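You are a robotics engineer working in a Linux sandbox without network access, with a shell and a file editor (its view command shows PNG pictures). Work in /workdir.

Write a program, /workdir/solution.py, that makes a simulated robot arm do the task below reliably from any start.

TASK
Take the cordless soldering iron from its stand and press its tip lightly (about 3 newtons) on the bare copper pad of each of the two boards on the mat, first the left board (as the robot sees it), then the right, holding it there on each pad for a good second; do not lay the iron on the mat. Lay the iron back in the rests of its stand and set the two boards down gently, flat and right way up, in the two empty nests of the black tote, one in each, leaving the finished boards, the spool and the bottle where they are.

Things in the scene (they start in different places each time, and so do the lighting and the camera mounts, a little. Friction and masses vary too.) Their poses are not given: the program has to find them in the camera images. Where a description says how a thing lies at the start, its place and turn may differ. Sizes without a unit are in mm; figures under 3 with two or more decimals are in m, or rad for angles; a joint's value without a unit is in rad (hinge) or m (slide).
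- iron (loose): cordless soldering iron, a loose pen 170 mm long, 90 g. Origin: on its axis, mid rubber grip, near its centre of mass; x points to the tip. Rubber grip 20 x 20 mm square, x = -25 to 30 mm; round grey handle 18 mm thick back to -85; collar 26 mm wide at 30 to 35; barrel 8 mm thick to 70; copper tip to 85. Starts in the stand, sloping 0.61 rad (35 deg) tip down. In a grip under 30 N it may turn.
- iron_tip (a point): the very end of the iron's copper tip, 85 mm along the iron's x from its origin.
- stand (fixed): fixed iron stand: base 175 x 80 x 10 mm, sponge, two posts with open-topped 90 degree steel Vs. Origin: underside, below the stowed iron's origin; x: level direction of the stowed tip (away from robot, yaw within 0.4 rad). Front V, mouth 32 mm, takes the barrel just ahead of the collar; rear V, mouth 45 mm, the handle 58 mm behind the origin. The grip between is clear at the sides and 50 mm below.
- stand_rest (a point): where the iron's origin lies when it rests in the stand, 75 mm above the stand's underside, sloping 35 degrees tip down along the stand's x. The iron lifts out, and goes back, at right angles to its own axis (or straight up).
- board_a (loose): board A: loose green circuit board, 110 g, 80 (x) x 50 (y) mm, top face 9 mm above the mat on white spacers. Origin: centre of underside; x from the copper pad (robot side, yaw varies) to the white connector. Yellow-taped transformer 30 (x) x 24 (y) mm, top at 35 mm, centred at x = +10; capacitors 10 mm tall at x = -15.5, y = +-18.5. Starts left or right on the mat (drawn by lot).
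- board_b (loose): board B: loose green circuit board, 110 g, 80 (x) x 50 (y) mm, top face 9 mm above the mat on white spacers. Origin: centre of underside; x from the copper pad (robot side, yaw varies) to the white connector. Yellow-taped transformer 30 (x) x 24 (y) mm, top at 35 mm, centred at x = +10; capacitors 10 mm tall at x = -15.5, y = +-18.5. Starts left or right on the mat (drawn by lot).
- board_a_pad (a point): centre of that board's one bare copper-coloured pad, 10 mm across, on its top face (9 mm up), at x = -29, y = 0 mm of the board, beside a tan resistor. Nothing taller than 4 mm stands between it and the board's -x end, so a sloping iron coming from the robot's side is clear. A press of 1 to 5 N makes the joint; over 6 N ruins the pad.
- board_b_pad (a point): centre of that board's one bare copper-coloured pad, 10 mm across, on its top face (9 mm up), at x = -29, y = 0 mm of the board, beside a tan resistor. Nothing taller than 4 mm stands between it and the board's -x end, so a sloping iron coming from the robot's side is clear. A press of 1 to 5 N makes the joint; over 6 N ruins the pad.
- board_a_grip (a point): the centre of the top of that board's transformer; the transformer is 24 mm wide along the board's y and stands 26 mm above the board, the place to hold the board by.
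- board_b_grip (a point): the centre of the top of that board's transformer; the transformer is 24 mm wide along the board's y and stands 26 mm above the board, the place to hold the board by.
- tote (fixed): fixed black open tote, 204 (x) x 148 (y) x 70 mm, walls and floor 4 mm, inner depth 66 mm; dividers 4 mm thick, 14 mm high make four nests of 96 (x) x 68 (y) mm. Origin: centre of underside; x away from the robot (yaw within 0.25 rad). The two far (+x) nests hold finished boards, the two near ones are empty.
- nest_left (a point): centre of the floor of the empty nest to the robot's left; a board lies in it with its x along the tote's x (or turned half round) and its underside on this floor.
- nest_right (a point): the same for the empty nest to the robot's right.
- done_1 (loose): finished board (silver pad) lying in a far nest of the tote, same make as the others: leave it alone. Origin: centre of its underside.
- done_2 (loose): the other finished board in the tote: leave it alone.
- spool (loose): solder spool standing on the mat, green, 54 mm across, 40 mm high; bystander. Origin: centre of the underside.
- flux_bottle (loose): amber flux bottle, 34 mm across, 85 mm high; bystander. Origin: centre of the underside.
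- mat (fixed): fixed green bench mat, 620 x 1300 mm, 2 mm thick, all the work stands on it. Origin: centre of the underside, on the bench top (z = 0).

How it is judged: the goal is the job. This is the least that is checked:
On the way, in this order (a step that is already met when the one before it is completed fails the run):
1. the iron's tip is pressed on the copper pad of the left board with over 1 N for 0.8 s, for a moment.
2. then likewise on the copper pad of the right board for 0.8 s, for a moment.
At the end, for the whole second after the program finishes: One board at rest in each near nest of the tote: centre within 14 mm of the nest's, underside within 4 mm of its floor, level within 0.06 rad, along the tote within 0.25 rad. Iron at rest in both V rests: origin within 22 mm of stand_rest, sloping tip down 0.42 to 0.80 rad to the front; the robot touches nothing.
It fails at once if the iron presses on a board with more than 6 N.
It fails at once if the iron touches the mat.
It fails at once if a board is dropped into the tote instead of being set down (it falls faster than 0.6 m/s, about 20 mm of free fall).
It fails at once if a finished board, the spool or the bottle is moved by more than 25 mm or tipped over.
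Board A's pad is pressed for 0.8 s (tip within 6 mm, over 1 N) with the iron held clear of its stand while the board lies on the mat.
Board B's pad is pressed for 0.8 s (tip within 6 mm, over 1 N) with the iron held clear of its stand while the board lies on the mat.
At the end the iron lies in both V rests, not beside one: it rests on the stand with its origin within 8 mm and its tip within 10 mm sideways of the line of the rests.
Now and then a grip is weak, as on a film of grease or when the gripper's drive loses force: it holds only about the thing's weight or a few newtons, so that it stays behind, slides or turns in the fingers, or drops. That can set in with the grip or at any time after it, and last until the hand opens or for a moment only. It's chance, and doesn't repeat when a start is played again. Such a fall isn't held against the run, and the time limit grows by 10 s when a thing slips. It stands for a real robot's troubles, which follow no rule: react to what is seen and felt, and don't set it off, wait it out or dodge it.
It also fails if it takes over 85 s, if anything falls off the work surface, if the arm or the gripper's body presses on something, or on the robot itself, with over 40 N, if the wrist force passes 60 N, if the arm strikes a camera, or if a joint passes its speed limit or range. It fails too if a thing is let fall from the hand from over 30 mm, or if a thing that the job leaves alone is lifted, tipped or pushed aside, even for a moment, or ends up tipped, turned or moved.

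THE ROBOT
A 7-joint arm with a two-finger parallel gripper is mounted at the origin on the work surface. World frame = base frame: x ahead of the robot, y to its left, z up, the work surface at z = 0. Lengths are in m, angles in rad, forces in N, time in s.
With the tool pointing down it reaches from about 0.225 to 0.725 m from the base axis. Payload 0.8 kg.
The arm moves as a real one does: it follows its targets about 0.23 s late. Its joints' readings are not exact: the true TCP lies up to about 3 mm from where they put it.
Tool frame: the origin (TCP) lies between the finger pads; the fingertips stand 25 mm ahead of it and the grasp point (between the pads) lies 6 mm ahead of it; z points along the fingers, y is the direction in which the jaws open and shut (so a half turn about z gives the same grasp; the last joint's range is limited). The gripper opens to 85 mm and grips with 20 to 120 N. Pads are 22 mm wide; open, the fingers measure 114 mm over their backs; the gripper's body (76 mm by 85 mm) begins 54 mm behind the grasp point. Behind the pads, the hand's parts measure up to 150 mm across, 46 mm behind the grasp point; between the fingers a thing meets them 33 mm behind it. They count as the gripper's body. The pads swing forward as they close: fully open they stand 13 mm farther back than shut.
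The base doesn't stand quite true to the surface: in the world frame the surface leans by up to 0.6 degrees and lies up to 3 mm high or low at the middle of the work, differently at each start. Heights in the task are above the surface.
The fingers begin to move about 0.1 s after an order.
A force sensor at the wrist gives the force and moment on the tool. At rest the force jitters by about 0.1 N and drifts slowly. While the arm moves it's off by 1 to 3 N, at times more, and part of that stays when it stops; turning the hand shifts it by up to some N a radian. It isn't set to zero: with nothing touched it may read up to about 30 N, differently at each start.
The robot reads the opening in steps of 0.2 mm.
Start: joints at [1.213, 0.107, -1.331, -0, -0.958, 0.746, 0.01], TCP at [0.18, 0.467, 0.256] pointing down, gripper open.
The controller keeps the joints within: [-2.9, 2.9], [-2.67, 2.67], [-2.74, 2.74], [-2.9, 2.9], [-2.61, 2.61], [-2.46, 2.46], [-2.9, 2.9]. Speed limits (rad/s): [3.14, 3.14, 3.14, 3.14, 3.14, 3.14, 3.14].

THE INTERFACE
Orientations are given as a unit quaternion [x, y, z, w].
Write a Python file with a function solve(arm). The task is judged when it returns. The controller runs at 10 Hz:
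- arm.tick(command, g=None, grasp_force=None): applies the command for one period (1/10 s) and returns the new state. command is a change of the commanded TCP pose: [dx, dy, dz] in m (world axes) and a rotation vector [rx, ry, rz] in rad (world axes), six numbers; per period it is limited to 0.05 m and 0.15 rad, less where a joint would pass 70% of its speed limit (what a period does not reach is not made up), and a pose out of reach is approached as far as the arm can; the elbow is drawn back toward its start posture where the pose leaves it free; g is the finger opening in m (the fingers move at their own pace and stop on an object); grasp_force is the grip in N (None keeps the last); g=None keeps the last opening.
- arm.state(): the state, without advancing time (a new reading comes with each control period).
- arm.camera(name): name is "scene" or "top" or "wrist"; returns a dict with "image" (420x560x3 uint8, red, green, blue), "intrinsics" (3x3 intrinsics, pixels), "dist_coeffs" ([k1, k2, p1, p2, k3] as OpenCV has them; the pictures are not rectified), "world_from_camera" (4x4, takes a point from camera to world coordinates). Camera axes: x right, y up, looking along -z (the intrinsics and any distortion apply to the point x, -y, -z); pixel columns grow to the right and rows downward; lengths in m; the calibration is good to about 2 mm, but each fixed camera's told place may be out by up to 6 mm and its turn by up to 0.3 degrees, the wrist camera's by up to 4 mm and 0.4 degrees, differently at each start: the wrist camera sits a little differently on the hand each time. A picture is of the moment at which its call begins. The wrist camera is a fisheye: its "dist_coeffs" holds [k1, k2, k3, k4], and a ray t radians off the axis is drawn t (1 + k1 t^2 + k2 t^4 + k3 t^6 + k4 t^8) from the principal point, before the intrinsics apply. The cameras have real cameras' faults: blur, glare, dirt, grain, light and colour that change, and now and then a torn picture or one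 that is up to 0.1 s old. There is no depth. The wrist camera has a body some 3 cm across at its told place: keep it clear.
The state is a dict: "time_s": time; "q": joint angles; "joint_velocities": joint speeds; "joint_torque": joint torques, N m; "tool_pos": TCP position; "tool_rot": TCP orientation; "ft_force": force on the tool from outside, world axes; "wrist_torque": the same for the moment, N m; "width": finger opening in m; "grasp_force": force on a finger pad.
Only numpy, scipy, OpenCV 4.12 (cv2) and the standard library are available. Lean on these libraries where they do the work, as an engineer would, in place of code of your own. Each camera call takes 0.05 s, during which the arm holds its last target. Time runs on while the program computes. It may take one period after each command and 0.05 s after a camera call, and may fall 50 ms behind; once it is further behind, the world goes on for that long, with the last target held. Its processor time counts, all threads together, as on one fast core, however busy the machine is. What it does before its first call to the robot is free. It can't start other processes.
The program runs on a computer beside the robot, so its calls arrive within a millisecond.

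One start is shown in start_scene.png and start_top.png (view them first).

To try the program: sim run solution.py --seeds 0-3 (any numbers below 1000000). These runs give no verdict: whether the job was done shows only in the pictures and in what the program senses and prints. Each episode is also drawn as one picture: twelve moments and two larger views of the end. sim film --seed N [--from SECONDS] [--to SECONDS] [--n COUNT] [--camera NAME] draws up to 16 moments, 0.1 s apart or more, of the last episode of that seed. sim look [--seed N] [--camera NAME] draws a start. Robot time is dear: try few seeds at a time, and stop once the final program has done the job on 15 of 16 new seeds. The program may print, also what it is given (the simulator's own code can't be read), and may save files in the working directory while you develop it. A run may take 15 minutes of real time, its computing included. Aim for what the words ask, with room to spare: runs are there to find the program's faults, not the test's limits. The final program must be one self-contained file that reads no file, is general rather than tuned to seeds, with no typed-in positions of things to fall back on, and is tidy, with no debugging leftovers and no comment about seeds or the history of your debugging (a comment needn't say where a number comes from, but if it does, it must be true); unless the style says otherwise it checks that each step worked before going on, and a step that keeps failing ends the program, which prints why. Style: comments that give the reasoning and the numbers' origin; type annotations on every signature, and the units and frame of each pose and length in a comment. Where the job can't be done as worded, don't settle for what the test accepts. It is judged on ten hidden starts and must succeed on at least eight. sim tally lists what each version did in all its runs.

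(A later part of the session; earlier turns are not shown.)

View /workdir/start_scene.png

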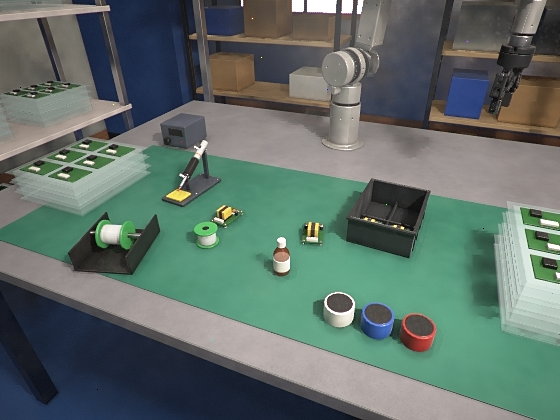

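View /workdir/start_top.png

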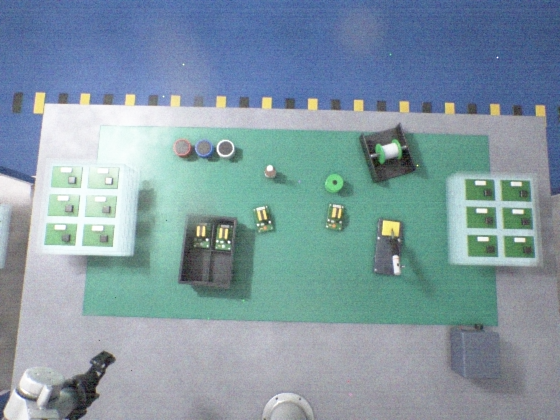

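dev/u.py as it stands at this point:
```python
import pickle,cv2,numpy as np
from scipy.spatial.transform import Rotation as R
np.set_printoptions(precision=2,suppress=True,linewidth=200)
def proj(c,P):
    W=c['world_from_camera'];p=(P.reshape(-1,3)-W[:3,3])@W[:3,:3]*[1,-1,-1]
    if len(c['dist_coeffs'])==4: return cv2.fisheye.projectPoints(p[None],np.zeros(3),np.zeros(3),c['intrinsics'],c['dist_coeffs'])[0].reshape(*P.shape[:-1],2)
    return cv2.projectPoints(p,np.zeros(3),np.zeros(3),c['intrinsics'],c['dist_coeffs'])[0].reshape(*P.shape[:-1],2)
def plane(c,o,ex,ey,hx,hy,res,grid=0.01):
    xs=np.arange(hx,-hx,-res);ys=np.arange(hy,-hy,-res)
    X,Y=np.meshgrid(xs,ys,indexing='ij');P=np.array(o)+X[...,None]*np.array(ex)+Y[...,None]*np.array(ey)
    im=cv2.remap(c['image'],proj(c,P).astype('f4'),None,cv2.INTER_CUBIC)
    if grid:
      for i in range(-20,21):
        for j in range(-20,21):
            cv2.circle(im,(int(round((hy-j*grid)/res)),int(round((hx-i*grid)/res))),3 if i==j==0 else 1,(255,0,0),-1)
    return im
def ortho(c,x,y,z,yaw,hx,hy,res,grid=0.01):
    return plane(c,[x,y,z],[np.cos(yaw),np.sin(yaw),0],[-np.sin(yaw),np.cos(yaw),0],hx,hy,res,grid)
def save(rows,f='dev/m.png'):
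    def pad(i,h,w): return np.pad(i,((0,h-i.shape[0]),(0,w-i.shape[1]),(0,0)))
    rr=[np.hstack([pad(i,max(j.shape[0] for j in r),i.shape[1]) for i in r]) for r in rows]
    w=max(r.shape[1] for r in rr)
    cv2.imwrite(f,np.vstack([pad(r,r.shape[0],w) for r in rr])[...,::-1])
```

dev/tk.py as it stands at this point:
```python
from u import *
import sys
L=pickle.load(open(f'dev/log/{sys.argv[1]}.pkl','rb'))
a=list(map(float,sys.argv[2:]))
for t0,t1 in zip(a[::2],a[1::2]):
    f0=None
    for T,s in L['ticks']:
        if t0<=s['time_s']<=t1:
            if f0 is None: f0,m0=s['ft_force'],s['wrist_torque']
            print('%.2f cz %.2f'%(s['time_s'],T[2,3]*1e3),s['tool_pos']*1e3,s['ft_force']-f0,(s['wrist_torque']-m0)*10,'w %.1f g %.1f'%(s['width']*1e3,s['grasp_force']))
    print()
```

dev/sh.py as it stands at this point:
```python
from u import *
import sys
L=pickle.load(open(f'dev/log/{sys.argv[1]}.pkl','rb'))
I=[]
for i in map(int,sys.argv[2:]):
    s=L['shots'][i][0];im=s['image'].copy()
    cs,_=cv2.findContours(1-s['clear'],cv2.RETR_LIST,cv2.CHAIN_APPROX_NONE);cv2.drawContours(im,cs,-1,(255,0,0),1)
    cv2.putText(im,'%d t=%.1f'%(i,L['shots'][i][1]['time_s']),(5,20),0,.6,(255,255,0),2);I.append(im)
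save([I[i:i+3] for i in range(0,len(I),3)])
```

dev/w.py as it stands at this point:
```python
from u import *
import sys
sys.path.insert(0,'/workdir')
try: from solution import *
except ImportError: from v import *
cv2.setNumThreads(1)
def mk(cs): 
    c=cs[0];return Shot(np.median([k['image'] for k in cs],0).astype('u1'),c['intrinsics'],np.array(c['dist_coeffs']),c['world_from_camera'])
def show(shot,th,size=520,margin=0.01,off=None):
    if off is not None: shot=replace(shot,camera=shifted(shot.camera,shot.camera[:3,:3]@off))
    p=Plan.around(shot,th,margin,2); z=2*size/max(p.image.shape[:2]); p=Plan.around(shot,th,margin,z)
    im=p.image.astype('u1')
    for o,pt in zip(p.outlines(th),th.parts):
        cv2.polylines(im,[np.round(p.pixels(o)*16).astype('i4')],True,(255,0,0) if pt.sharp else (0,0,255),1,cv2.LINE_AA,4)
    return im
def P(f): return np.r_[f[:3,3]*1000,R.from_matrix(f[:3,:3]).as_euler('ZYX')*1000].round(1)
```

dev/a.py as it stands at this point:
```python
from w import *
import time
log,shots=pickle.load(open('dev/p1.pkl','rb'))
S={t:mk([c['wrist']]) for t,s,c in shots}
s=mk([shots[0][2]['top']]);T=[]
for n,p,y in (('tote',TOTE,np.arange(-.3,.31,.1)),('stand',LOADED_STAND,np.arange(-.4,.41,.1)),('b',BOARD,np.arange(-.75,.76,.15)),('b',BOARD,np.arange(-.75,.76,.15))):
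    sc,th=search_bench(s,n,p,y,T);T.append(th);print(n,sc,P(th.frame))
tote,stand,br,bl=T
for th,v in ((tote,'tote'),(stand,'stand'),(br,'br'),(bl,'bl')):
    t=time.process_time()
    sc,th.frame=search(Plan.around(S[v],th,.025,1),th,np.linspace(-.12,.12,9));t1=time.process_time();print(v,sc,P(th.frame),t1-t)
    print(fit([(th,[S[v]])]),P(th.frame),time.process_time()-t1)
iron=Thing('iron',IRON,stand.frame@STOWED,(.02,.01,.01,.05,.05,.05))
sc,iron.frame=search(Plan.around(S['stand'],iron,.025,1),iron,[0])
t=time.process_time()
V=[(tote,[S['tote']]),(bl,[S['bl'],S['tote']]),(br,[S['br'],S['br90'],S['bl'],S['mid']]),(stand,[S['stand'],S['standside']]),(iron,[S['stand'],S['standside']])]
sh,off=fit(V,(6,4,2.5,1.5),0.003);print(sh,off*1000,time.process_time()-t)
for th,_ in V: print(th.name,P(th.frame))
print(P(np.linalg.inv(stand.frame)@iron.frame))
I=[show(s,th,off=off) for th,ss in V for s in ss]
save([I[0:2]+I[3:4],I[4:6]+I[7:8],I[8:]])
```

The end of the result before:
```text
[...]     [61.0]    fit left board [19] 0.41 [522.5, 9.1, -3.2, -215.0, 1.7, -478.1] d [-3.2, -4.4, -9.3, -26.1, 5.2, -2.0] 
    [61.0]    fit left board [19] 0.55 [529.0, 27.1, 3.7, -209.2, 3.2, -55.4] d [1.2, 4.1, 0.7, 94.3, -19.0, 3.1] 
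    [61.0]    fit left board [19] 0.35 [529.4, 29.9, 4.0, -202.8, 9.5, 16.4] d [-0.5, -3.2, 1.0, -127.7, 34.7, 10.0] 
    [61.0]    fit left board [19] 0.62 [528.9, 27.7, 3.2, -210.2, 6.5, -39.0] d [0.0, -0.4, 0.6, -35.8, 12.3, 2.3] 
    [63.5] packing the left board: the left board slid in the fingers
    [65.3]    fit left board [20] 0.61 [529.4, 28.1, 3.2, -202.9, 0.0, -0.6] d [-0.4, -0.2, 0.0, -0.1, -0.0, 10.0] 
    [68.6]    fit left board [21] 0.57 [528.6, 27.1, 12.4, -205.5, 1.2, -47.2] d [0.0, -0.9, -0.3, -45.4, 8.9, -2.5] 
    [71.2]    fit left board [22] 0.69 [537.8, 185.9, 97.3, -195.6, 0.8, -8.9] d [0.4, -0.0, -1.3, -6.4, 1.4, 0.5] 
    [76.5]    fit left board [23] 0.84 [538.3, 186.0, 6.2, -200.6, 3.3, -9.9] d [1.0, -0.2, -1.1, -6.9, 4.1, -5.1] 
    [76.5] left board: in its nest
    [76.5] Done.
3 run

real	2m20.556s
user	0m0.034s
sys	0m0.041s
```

```bash
cd /workdir; cat > dev/g.py <<'E'
from u import *
import sys
for k in sys.argv[1:]:
    L=pickle.load(open(f'dev/log/{k}.pkl','rb'));last=(0,0);o=[]
    for T,s in L['ticks']:
        c=(s['width']*1e3,s['grasp_force'])
        if (c[1]>0 or last[1]>0) and (abs(c[0]-last[0])>.1 or abs(c[1]-last[1])>2): o.append('%.1f:w%.1f/g%.0f'%(s['time_s'],*c));last=c
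    print(k,' '.join(o))
E
python3 dev/g.py 631196 7776484 19198263; python3 dev/tk.py 7776484 17.9 25.5 52 57.5 | cut -c1-75; python3 dev/sh.py 631196 6 7 8; cp dev/m.png dev/m1.png;  python3 dev/sh.py 7776484 1 12 13; cp dev/m.png dev/m2.png; python3 dev/sh.py 19198263 13 19 21; python3 -c "
import cv2,numpy as np
cv2.imwrite('dev/m.png',np.vstack([cv2.imread(f'dev/{n}.png') for n in ('m1','m2','m')]))"
```

View /workdir/dev/m.png

```text
631196 11.7:w18.8/g78 13.6:w20.0/g8 13.7:w18.6/g78 24.4:w31.9/g0 26.2:w18.8/g78 51.9:w32.1/g0 58.5:w30.7/g0 58.6:w28.4/g64 66.8:w41.7/g0 72.7:w30.7/g1 72.8:w28.4/g64 80.6:w41.7/g0
7776484 13.5:w18.6/g78 16.9:w19.8/g8 17.0:w18.4/g78 41.4:w31.9/g0 47.6:w28.2/g65 55.4:w41.5/g0 61.2:w30.7/g1 61.3:w28.2/g65 68.6:w41.5/g0
19198263 12.0:w18.8/g78 39.3:w32.1/g0 45.9:w30.7/g0 46.0:w28.6/g64 46.6:w28.6/g61 53.9:w41.9/g0 59.8:w30.7/g0 59.9:w28.6/g63 60.1:w29.8/g10 60.2:w30.0/g5 60.6:w29.8/g5 62.6:w30.0/g5 63.4:w42.8/g0 67.4:w28.6/g63 74.6:w41.9/g0
18.07 cz 140.35 [491.75  20.66 144.76] [0. 0. 0.] [0. 0. 0.] w 18.4 g 78.1
18.18 cz 131.04 [491.87  20.69 143.92] [ 0.17 -0.37  0.2 ] [ 0.04  0.14 -0.
18.27 cz 117.08 [492.94  20.75 140.26] [0.14 0.21 0.72] [ 0.01 -0.01 -0.01]
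18.38 cz 103.12 [492.76  20.74 130.92] [-0.49  0.24  0.52] [0.04 0.17 0.07]
18.48 cz 89.16 [492.13  20.72 118.32] [-0.42  0.33  0.04] [0.09 0.25 0.02] 
18.57 cz 79.85 [492.2   20.72 105.17] [ 0.24  0.17 -0.18] [ 0.03 -0.05  0.0
18.68 cz 75.20 [491.76  20.69  92.92] [-0.38  0.2  -0.59] [-0.07  0.12 -0.0
18.77 cz 75.20 [491.67  20.7   83.96] [-0.18 -0.1  -0.73] [ 0.08  0.13 -0.0
18.88 cz 75.20 [491.88  20.7   79.14] [-0.28  0.21 -0.41] [ 0.06  0.09 -0.0
18.98 cz 75.20 [492.49  20.73  77.32] [-0.1   0.   -0.06] [0.01 0.05 0.04] 
19.07 cz 75.20 [492.65  20.74  76.48] [-0.05 -0.04 -0.09] [-0.08  0.24  0.0
19.18 cz 75.20 [492.57  20.73  75.95] [-0.16 -0.13 -0.08] [-0.05  0.1  -0.1
19.27 cz 75.20 [492.51  20.73  75.66] [-0.21 -0.03  0.02] [ 0.11  0.12 -0.0
19.38 cz 75.20 [492.44  20.72  75.47] [-0.2  -0.11  0.04] [-0.09  0.14 -0.0
19.68 cz 72.87 [492.4   20.72  75.23] [-0.13 -0.04  0.11] [-0.03  0.09 -0.0
19.77 cz 70.53 [492.53  20.58  74.57] [-0.03 -0.39  0.31] [0.   0.08 0.02] 
19.88 cz 68.20 [492.53  20.62  72.81] [0.05 0.17 0.14] [0.04 0.12 0.08] w 1
19.98 cz 68.20 [492.55  20.58  70.71] [-0.29  0.05  0.19] [ 0.02  0.04 -0.0
20.07 cz 68.20 [492.45  20.61  69.16] [-0.25  0.2  -0.27] [0.11 0.2  0.03] 
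20.18 cz 68.20 [492.74  20.6   68.65] [-0.16 -0.03 -0.25] [ 0.05  0.07 -0.0
20.27 cz 68.20 [492.9   20.49  68.49] [-0.27 -0.04 -0.05] [-0.07  0.05 -0.0
20.38 cz 68.20 [492.89  20.47  68.36] [-0.35  0.03 -0.05] [ 0.04  0.12 -0.0
20.48 cz 68.20 [492.92  20.45  68.31] [-0.26 -0.05 -0.13] [ 0.05  0.12 -0.0
20.57 cz 68.20 [492.93  20.45  68.26] [-0.26 -0.07 -0.07] [0.06 0.17 0.  ] 
20.68 cz 67.95 [492.94  20.45  68.23] [-0.29  0.   -0.04] [0.05 0.07 0.05] 
20.77 cz 67.70 [492.97  20.45  68.15] [-0.31 -0.08 -0.07] [-0.    0.1   0.0
20.88 cz 67.45 [492.9   20.45  67.95] [-0.17  0.07 -0.  ] [-0.04  0.18  0.0
20.98 cz 67.20 [492.84  20.44  67.72] [-0.14  0.07 -0.12] [-0.02  0.09 -0.0
21.07 cz 66.95 [492.78  20.44  67.48] [-0.21  0.03 -0.04] [0.01 0.07 0.01] 
21.18 cz 66.70 [492.86  20.45  67.24] [-0.11 -0.05 -0.12] [-0.01  0.07  0.0
21.27 cz 66.45 [492.86  20.44  67.  ] [-0.14 -0.02 -0.12] [-0.06  0.17 -0.0
21.38 cz 66.20 [492.86  20.45  66.75] [-0.2  -0.12  0.01] [ 0.01  0.1  -0. 
21.48 cz 65.95 [492.87  20.44  66.5 ] [-0.09  0.07  0.06] [ 0.06  0.1  -0.1
21.57 cz 65.70 [492.87  20.44  66.25] [-0.17  0.03 -0.01] [-0.01  0.03 -0.0
21.68 cz 65.45 [492.86  20.44  66.  ] [-0.2  -0.06  0.02] [ 0.07  0.14 -0.0
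21.77 cz 65.20 [492.87  20.45  65.75] [-0.1   0.03  0.05] [-0.01  0.15 -0.0
21.88 cz 64.95 [492.87  20.45  65.5 ] [0.02 0.01 0.05] [-0.05  0.1   0.05] 
21.98 cz 64.70 [492.87  20.45  65.25] [-0.09  0.    0.04] [0.01 0.13 0.07] 
22.07 cz 64.45 [492.87  20.45  65.  ] [-0.08 -0.   -0.09] [ 0.03  0.19 -0.0
22.18 cz 64.20 [492.87  20.45  64.75] [-0.06 -0.06  0.02] [ 0.01  0.08 -0.0
22.27 cz 63.95 [492.87  20.45  64.5 ] [-0.12 -0.04 -0.  ] [ 0.02  0.14 -0.0
22.38 cz 63.70 [492.87  20.44  64.25] [-0.09  0.14  0.02] [-0.06  0.13 -0.1
22.48 cz 63.45 [492.88  20.45  64.01] [-0.17  0.07  0.08] [-0.02  0.08  0.0
22.57 cz 63.20 [492.87  20.45  63.75] [-0.1  -0.03  0.05] [0.1  0.09 0.08] 
22.68 cz 62.95 [492.87  20.44  63.5 ] [-0.21 -0.16  0.05] [ 0.08  0.14 -0.0
22.77 cz 62.70 [492.87  20.45  63.25] [-0.03  0.06 -0.02] [0.1  0.1  0.09] 
22.88 cz 62.45 [492.88  20.45  63.01] [-0.03  0.06 -0.04] [0.04 0.1  0.02] 
22.98 cz 62.20 [492.87  20.45  62.75] [0.01 0.11 0.08] [ 0.05  0.03 -0.03] 
23.07 cz 61.95 [492.87  20.44  62.5 ] [ 0.01  0.15 -0.08] [-0.05  0.06  0.0
23.18 cz 61.70 [492.87  20.45  62.25] [-0.08 -0.02 -0.02] [-0.02  0.11 -0.0
23.27 cz 61.45 [492.89  20.44  62.02] [0.06 0.1  0.09] [0.07 0.02 0.04] w 1
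23.38 cz 61.20 [492.94  20.45  61.84] [ 0.08 -0.01  0.4 ] [ 0.14  0.09 -0.0
23.48 cz 60.95 [493.02  20.45  61.69] [-0.1   0.08  0.66] [ 0.19 -0.09 -0.0
23.57 cz 61.29 [493.09  20.45  61.54] [-0.22  0.03  0.99] [ 0.19 -0.04 -0.0
23.68 cz 61.21 [493.09  20.5   61.48] [-0.27 -0.04  1.2 ] [ 0.01 -0.14  0. 
23.77 cz 61.14 [493.1   20.51  61.45] [-0.26 -0.09  1.34] [-0.01 -0.23 -0.1
23.88 cz 61.08 [493.09  20.5   61.4 ] [-0.33 -0.08  1.48] [-0.03 -0.27 -0.1
23.98 cz 61.02 [493.09  20.5   61.35] [-0.35 -0.13  1.73] [-0.03 -0.33 -0.0
24.07 cz 60.98 [493.07  20.5   61.29] [-0.33 -0.07  1.84] [ 0.02 -0.42  0.0
24.18 cz 60.93 [493.07  20.49  61.24] [-0.36 -0.08  2.08] [ 0.04 -0.51 -0.1
24.27 cz 60.90 [493.05  20.49  61.19] [-0.5  -0.06  2.2 ] [ 0.01 -0.55 -0.0
24.38 cz 60.87 [493.05  20.49  61.15] [-0.44 -0.1   2.46] [ 0.07 -0.53 -0.0
24.48 cz 60.85 [493.05  20.48  61.11] [-0.5  -0.1   2.59] [ 0.1  -0.63 -0.1
24.57 cz 60.84 [493.04  20.49  61.07] [-0.68 -0.09  2.83] [-0.02 -0.64 -0.0
24.68 cz 60.84 [493.03  20.48  61.02] [-0.5  -0.16  2.91] [ 0.08 -0.69 -0.0
24.77 cz 60.84 [493.03  20.48  61.01] [-0.55 -0.19  3.12] [ 0.19 -0.69 -0.0
24.88 cz 60.84 [493.02  20.48  60.98] [-0.61 -0.06  3.13] [ 0.12 -0.72 -0.1
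24.98 cz 60.85 [493.01  20.48  60.96] [-0.54 -0.11  3.23] [ 0.09 -0.82 -0.1
25.07 cz 60.86 [493.01  20.48  60.95] [-0.59 -0.15  3.26] [ 0.16 -0.91 -0.0
25.18 cz 60.88 [493.01  20.48  60.94] [-0.69 -0.08  3.3 ] [ 0.15 -0.97 -0.0
25.27 cz 60.89 [493.    20.48  60.93] [-0.61 -0.1   3.38] [ 0.19 -0.97 -0.0
25.38 cz 60.91 [493.01  20.48  60.91] [-0.7  -0.15  3.41] [ 0.12 -0.74  0.0
25.48 cz 60.93 [493.01  20.48  60.91] [-0.7  -0.16  3.48] [ 0.03 -0.74 -0.0

52.23 cz 140.12 [517.7  239.   144.98] [0. 0. 0.] [0. 0. 0.] w 28.2 g 63.7
52.33 cz 130.37 [518.33 239.16 144.45] [-0.4   0.19  0.47] [-0.12  0.37  0.
52.42 cz 115.74 [519.84 239.82 140.63] [-0.38  0.21  0.85] [ 0.16 -0.36 -0.
52.52 cz 101.11 [518.84 239.41 130.23] [-0.26  1.09  0.81] [ 0.12 -0.    0.
52.62 cz 86.49 [517.95 238.97 116.75] [0.36 0.6  0.03] [ 0.04  0.03 -0.02] 
52.73 cz 71.86 [518.   239.   103.08] [0.28 0.36 0.19] [ 0.15 -0.   -0.05] 
52.83 cz 62.11 [518.02 239.    89.04] [ 0.36  0.62 -0.07] [ 0.09 -0.2  -0.0
52.92 cz 57.23 [517.44 238.74  75.91] [0.18 0.18 0.4 ] [ 0.08 -0.08 -0.03] 
53.02 cz 57.23 [517.29 238.65  66.42] [ 0.16  0.31 -0.59] [ 0.19 -0.05 -0.0
53.12 cz 57.23 [517.5  238.75  61.4 ] [-0.12  0.02 -0.16] [-0.   -0.03 -0.0
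53.23 cz 57.23 [518.09 239.03  59.58] [ 0.29  0.22 -0.09] [ 0.1  -0.14 -0.1
53.33 cz 57.23 [518.28 239.11  58.76] [0.14 0.36 0.28] [ 0.11 -0.13 -0.03] 
53.42 cz 57.23 [518.13 239.04  58.13] [0.02 0.2  0.09] [ 0.11 -0.02 -0.05] 
53.52 cz 57.23 [518.04 239.    57.77] [ 0.09  0.13 -0.03] [ 0.06 -0.03 -0.1
53.62 cz 57.23 [517.99 238.97  57.57] [0.01 0.12 0.09] [ 0.02 -0.03  0.01] 
53.73 cz 57.23 [517.95 238.94  57.42] [0.01 0.11 0.14] [ 0.07  0.04 -0.04] 
53.83 cz 57.23 [517.93 238.95  57.34] [0.04 0.1  0.14] [ 0.15 -0.01 -0.11] 
53.92 cz 57.03 [517.95 238.95  57.3 ] [0.02 0.14 0.03] [ 0.1  -0.1  -0.04] 
54.02 cz 56.64 [517.97 238.96  57.23] [-0.05  0.1   0.02] [-0.02 -0.01 -0.1
54.12 cz 56.05 [517.99 238.97  57.07] [0.03 0.16 0.22] [ 0.01 -0.14  0.03] 
54.23 cz 55.46 [517.87 238.92  56.66] [0.03 0.1  0.17] [ 0.09 -0.05 -0.03] 
54.33 cz 54.88 [517.59 238.78  55.97] [0.15 0.31 0.15] [ 0.01 -0.1  -0.07] 
54.42 cz 54.29 [517.65 238.82  55.46] [0.07 0.28 0.06] [ 0.1  -0.1  -0.01] 
54.52 cz 53.70 [517.79 238.88  54.98] [0.02 0.05 0.22] [-0.01 -0.06 -0.15] 
54.62 cz 53.11 [517.76 238.87  54.37] [0.06 0.2  0.31] [ 0.03 -0.12 -0.07] 
54.73 cz 52.52 [517.78 238.87  53.8 ] [0.21 0.24 0.25] [-0.   -0.09  0.01] 
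54.83 cz 51.93 [517.8  238.89  53.23] [0.05 0.08 0.11] [ 0.02 -0.01 -0.08] 
54.92 cz 51.35 [517.81 238.88  52.64] [-0.02  0.08  0.18] [ 0.01 -0.02 -0.1
55.02 cz 50.76 [517.81 238.9   52.07] [-0.09  0.15  1.01] [ 0.06  0.21 -0.0
55.12 cz 50.17 [517.84 238.94  51.99] [-0.32  0.2   2.15] [-0.53  1.55 -0.0
55.23 cz 51.99 [517.88 238.97  51.91] [-0.72 -0.02  3.74] [-0.84  2.81 -0.0
55.33 cz 51.99 [517.87 238.97  51.9 ] [-0.69 -0.01  4.02] [-0.88  2.88 -0.0
55.42 cz 51.99 [518.24 239.04  51.22] [-0.07  0.22  1.23] [-0.04  0.   -0.0
55.52 cz 51.99 [518.63 239.3   51.54] [0.29 0.36 1.35] [ 0.22 -0.3  -0.06] 
55.62 cz 51.99 [518.31 239.09  51.24] [0.09 0.22 1.2 ] [ 0.07 -0.11 -0.08] 
55.73 cz 52.49 [518.24 239.12  51.5 ] [-0.08  0.11  1.49] [0.15 0.06 0.  ] 
55.83 cz 53.99 [517.88 238.89  51.3 ] [0.06 0.22 1.27] [ 0.03 -0.02 -0.05] 
55.92 cz 58.33 [517.24 238.64  51.38] [0.23 0.35 1.41] [ 0.23 -0.13 -0.07] 
56.02 cz 66.99 [516.13 238.08  52.73] [ 0.03 -0.12  1.2 ] [-0.08  0.03 -0.0
56.12 cz 79.99 [516.32 238.2   57.88] [-0.17 -0.03  0.25] [-0.03  0.01 -0.1
56.23 cz 93.00 [517.22 238.6   67.24] [0.15 0.2  1.  ] [-0.01  0.05 -0.11] 
56.33 cz 106.00 [517.89 238.94  78.87] [-0.28  0.02  1.45] [-0.02  0.01 -0.
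56.42 cz 119.00 [518.13 239.04  91.22] [-0.43  0.08  1.08] [-0.04  0.01  0.
56.52 cz 132.00 [518.13 239.06 103.78] [-0.25  0.4   0.94] [0.03 0.09 0.  ]
56.62 cz 140.67 [518.15 239.06 116.47] [-0.61  0.43  1.22] [0.02 0.06 0.02]
56.73 cz 145.00 [518.46 239.2  128.16] [0.28 0.03 1.26] [ 0.07  0.06 -0.05]
56.83 cz 145.00 [518.43 239.19 136.63] [0.13 0.07 1.49] [ 0.03  0.03 -0.06]
56.92 cz 145.00 [518.16 239.06 141.16] [0.02 0.33 1.48] [ 0.03 -0.08 -0.03]
57.02 cz 145.00 [517.66 238.84 142.81] [-0.02  0.02  1.33] [ 0.07  0.07 -0.
57.12 cz 145.00 [517.51 238.76 143.59] [0.12 0.17 1.16] [-0.   -0.04 -0.01]
57.23 cz 145.00 [517.58 238.81 144.17] [0.13 0.21 1.46] [ 0.01 -0.05 -0.02]
57.33 cz 145.00 [517.64 238.83 144.5 ] [-0.    0.28  1.25] [ 0.03 -0.07 -0.
57.42 cz 145.00 [517.68 238.85 144.7 ] [0.06 0.2  1.25] [ 0.01  0.01 -0.02]
```

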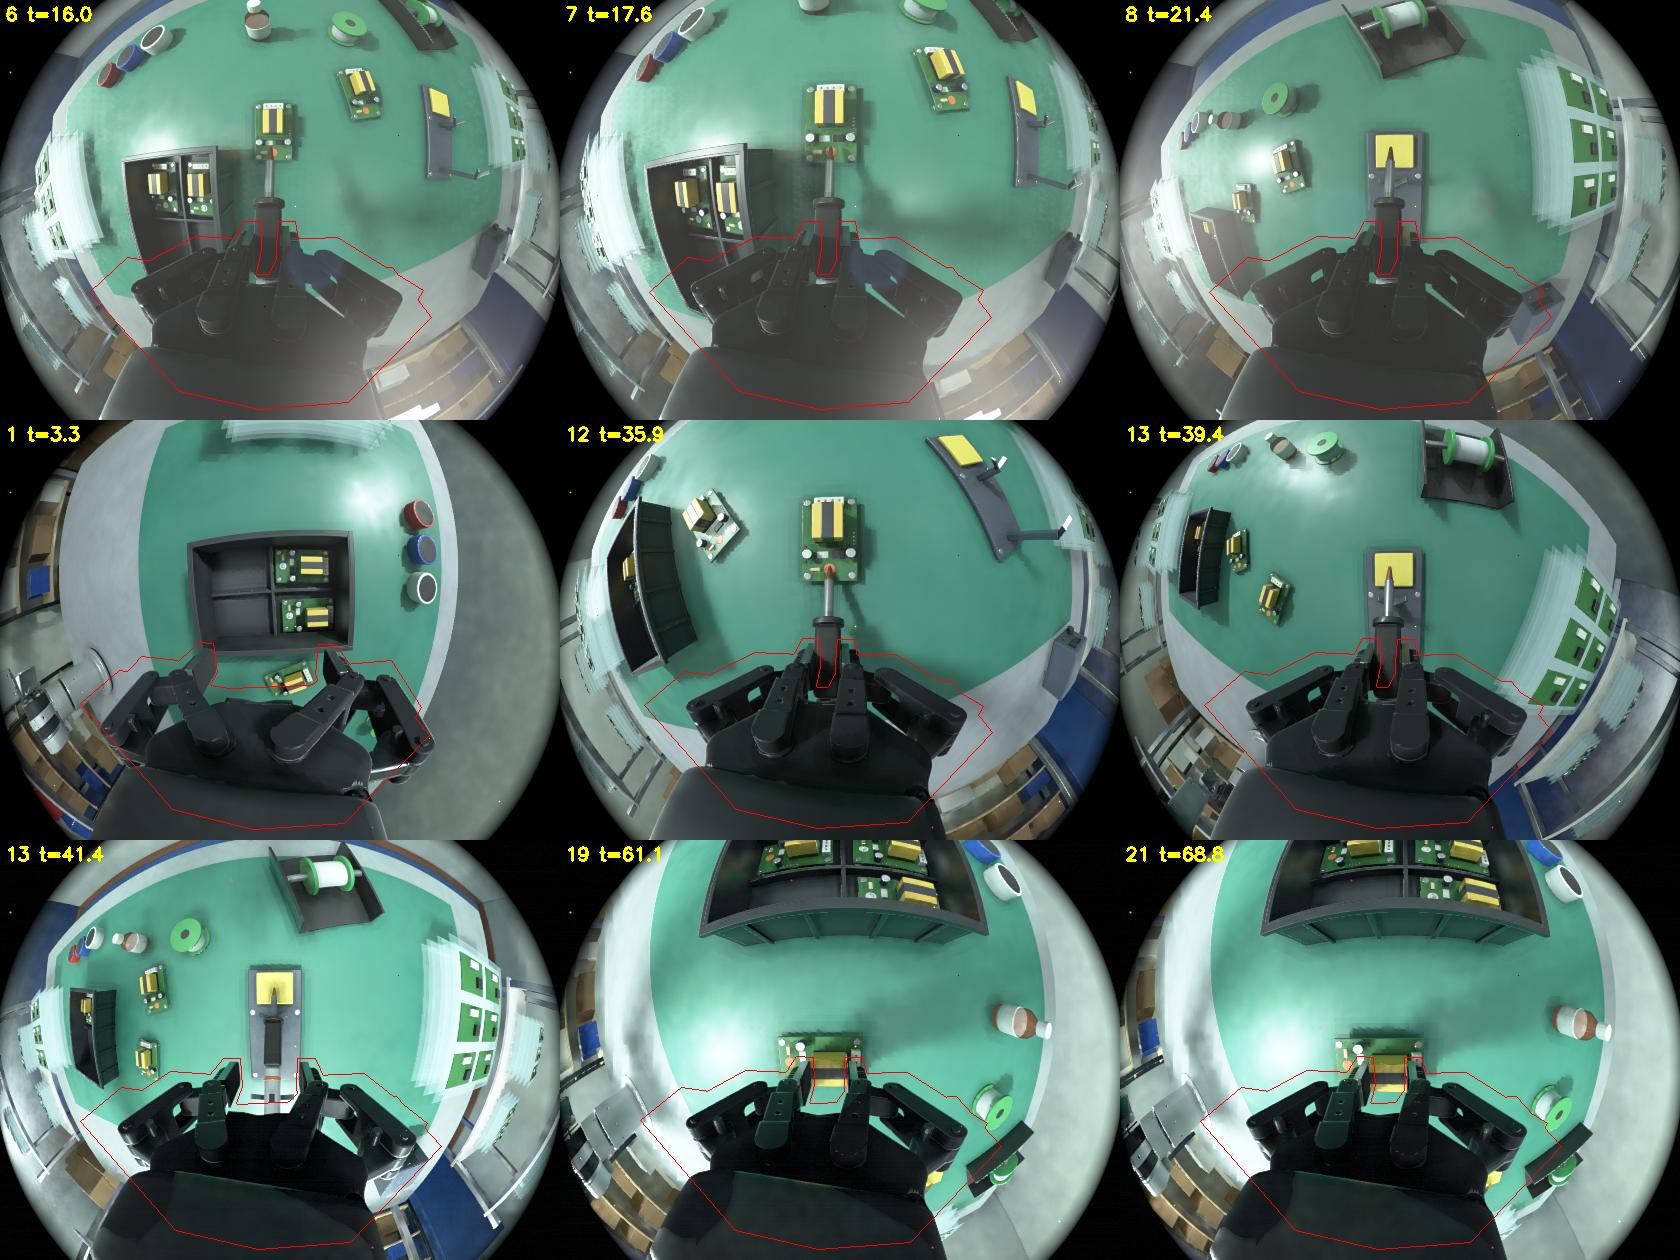

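```bash
cd /workdir; python3 dev/tk.py 631196 11.6 11.7 13.3 14.0 23.7 24.4 51.5 51.9; cat > dev/a.py <<'E'
from w import *
I=[]
for k,ids in ((631196,(5,7,8)),(7776484,(6,13)),(19198263,(5,))):
    L=pickle.load(open(f'dev/log/{k}.pkl','rb'))
    for i in ids:
        f=[x for x in L['fits'] if x[0]=='iron' and x[3]==[i]][0]
        s=Shot(**L['shots'][i][0]);st=L['shots'][i][1]
        T=pose(st['tool_pos']);T[:3,:3]=R.from_quat(st['tool_rot']).as_matrix()
        N=hand_down((0,0,0),0);s=replace(s,camera=N@np.linalg.inv(T)@s.camera,image=(255*(s.image/255.)**.7).astype('u1'))
        th=Thing('i',IRON,N@IRON_IN_HAND)
        p=Plan(s,(-.05,-.025),(.08,.025),-.02,.00016);im=p.image.astype('u1')
        for o in p.outlines(th): cv2.polylines(im,[np.round(p.pixels(o)*16).astype('i4')],True,(255,0,0),1,cv2.LINE_AA,4)
        I.append(im)
save([I[0:2],I[2:4],I[4:6]])
E
python3 dev/a.py
```

View /workdir/dev/m.png

```text
11.68 cz 78.85 [ 550.79 -251.21   79.07] [0. 0. 0.] [0. 0. 0.] w 18.8 g 78.0

13.32 cz 97.19 [ 550.34 -251.23   91.57] [0. 0. 0.] [0. 0. 0.] w 18.8 g 78.0
13.43 cz 105.89 [ 550.2  -251.09   93.53] [-0.08 -0.18 -0.13] [ 0.05 -0.01 -0.05] w 18.8 g 78.0
13.53 cz 118.92 [ 550.05 -251.08   98.19] [ 0.1   0.15 -0.32] [ 0.08 -0.01  0.  ] w 18.8 g 78.1
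13.62 cz 131.96 [ 550.24 -251.11  106.65] [-0.08 -0.56  0.28] [0.14 0.08 0.08] w 20.0 g 7.6
13.72 cz 140.65 [ 550.82 -251.48  118.09] [-0.32 -0.11 -0.17] [ 0.08 -0.    0.01] w 18.6 g 78.0
13.82 cz 145.00 [ 551.25 -251.99  129.33] [ 0.01 -0.65  0.41] [-0.02  0.02  0.05] w 18.6 g 78.0
13.93 cz 145.00 [ 551.21 -251.93  137.39] [0.28 0.12 0.82] [ 0.02 -0.2   0.08] w 18.6 g 78.0

23.73 cz 90.85 [ 548.25 -250.99   93.24] [0. 0. 0.] [0. 0. 0.] w 18.6 g 78.0
23.82 cz 89.68 [ 548.45 -251.07   92.16] [ 0.02 -0.11  0.15] [-0.01 -0.08 -0.07] w 18.6 g 78.0
23.93 cz 88.51 [ 548.53 -251.12   91.05] [-0.05 -0.1  -0.02] [-0.04 -0.07 -0.05] w 18.6 g 78.0
24.02 cz 87.35 [ 548.57 -251.13   89.88] [-0.07  0.08 -0.14] [-0.06  0.07 -0.09] w 18.6 g 78.0
24.12 cz 86.18 [ 548.61 -251.17   89.25] [-0.08  0.35  2.03] [ 0.45  1.32 -0.13] w 18.6 g 78.2
24.23 cz 89.25 [ 548.88 -251.22   88.85] [-0.14  0.44  4.23] [ 0.91  2.61 -0.14] w 18.6 g 78.6
24.32 cz 89.25 [ 548.9  -251.24   88.85] [-0.33  0.61  3.99] [ 0.96  2.56 -0.22] w 18.6 g 78.5

51.58 cz 77.49 [ 550.15 -251.11   79.52] [0. 0. 0.] [0. 0. 0.] w 18.8 g 78.2
51.67 cz 79.52 [ 550.27 -251.13   79.38] [-0.16  0.17  1.36] [0.39 0.28 0.22] w 18.8 g 78.4
51.77 cz 79.52 [ 550.27 -251.13   79.36] [-0.11  0.19  1.45] [0.38 0.33 0.3 ] w 18.8 g 78.4
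51.88 cz 79.52 [ 548.92 -251.53   78.15] [-1.16 -0.69 -1.25] [-1.92  1.63 -0.6 ] w 32.1 g 0.0
```

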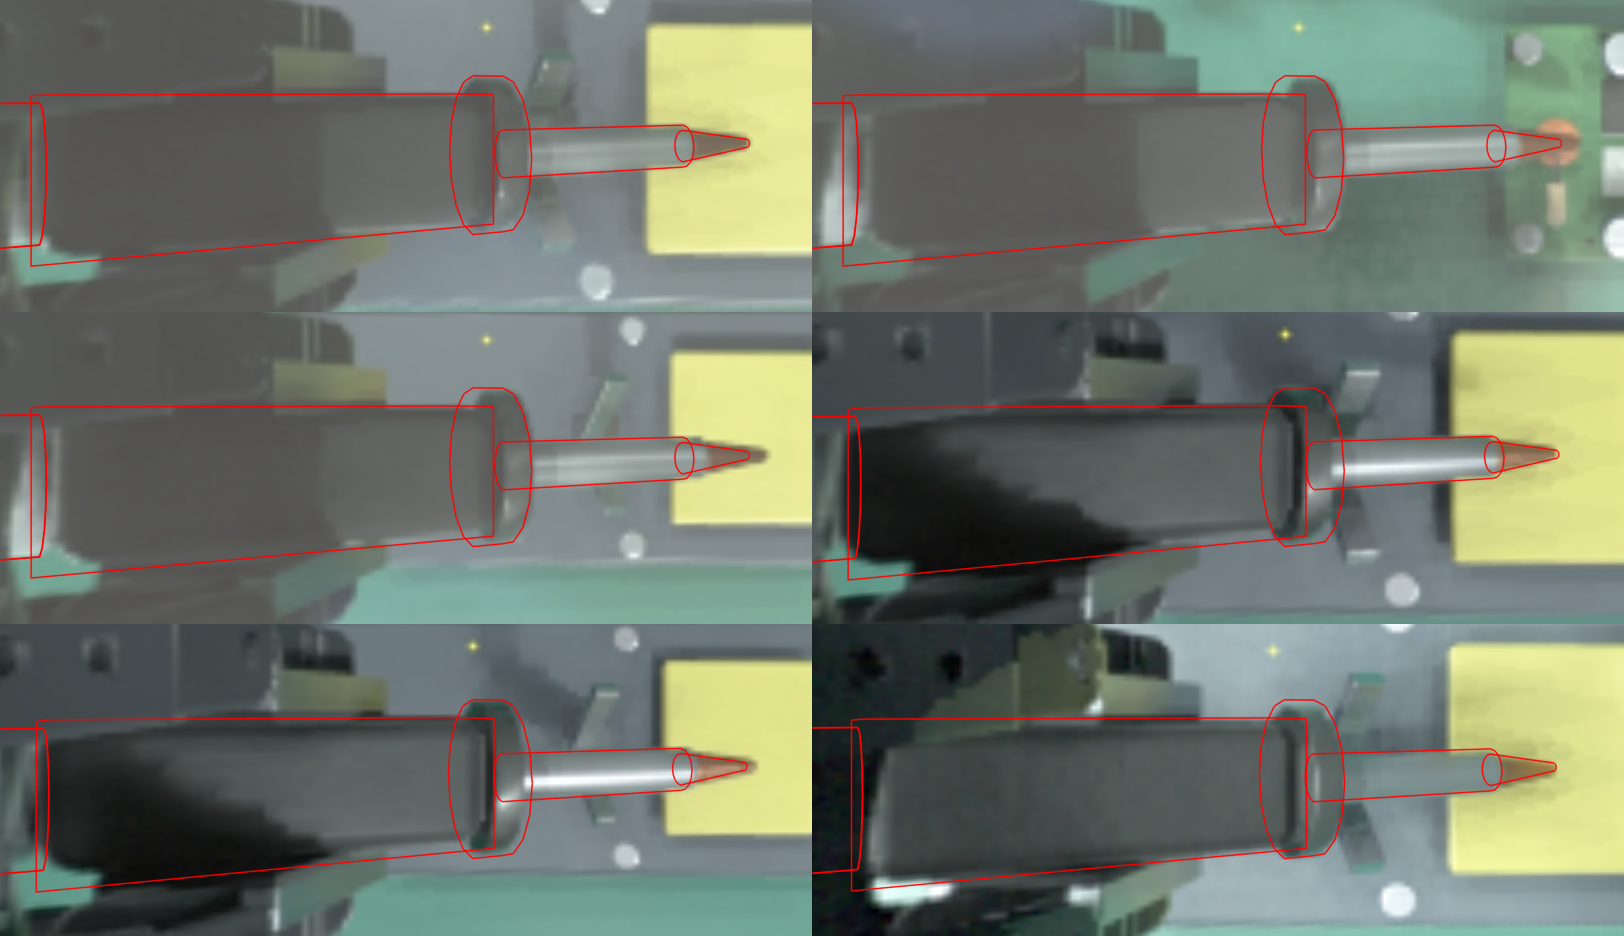

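```bash
cd /workdir; cat > dev/a.py <<'E'
from w import *
import glob
I=[]
for k in (0,2565118,631196,7776484,19198263,3938919,8811565,4607511):
    d=pickle.load(open(f'dev/st/{k}.pkl','rb'));c=dict(d['wrist'][0]);st=d['state']
    im=np.median([x['image'] for x in d['wrist']],0);im=(255*(im/255)**.6).astype('u1')
    T=pose(st['tool_pos']);T[:3,:3]=R.from_quat(st['tool_rot']).as_matrix()
    uv=proj(c,apply(T,[(x,y,.012) for x in (-.011,.011) for y in (-.0427,.0427)]))
    o=cv2.resize(im[215:300,165:375],None,fx=4,fy=4,interpolation=cv2.INTER_CUBIC)
    for u,v in uv: cv2.circle(o,(int((u-165)*4+2),int((v-215)*4+2)),2,(255,0,0),-1)
    I.append(o)
save([I[i:i+2] for i in range(0,8,2)])
E
python3 dev/a.py
```

View /workdir/dev/m.png

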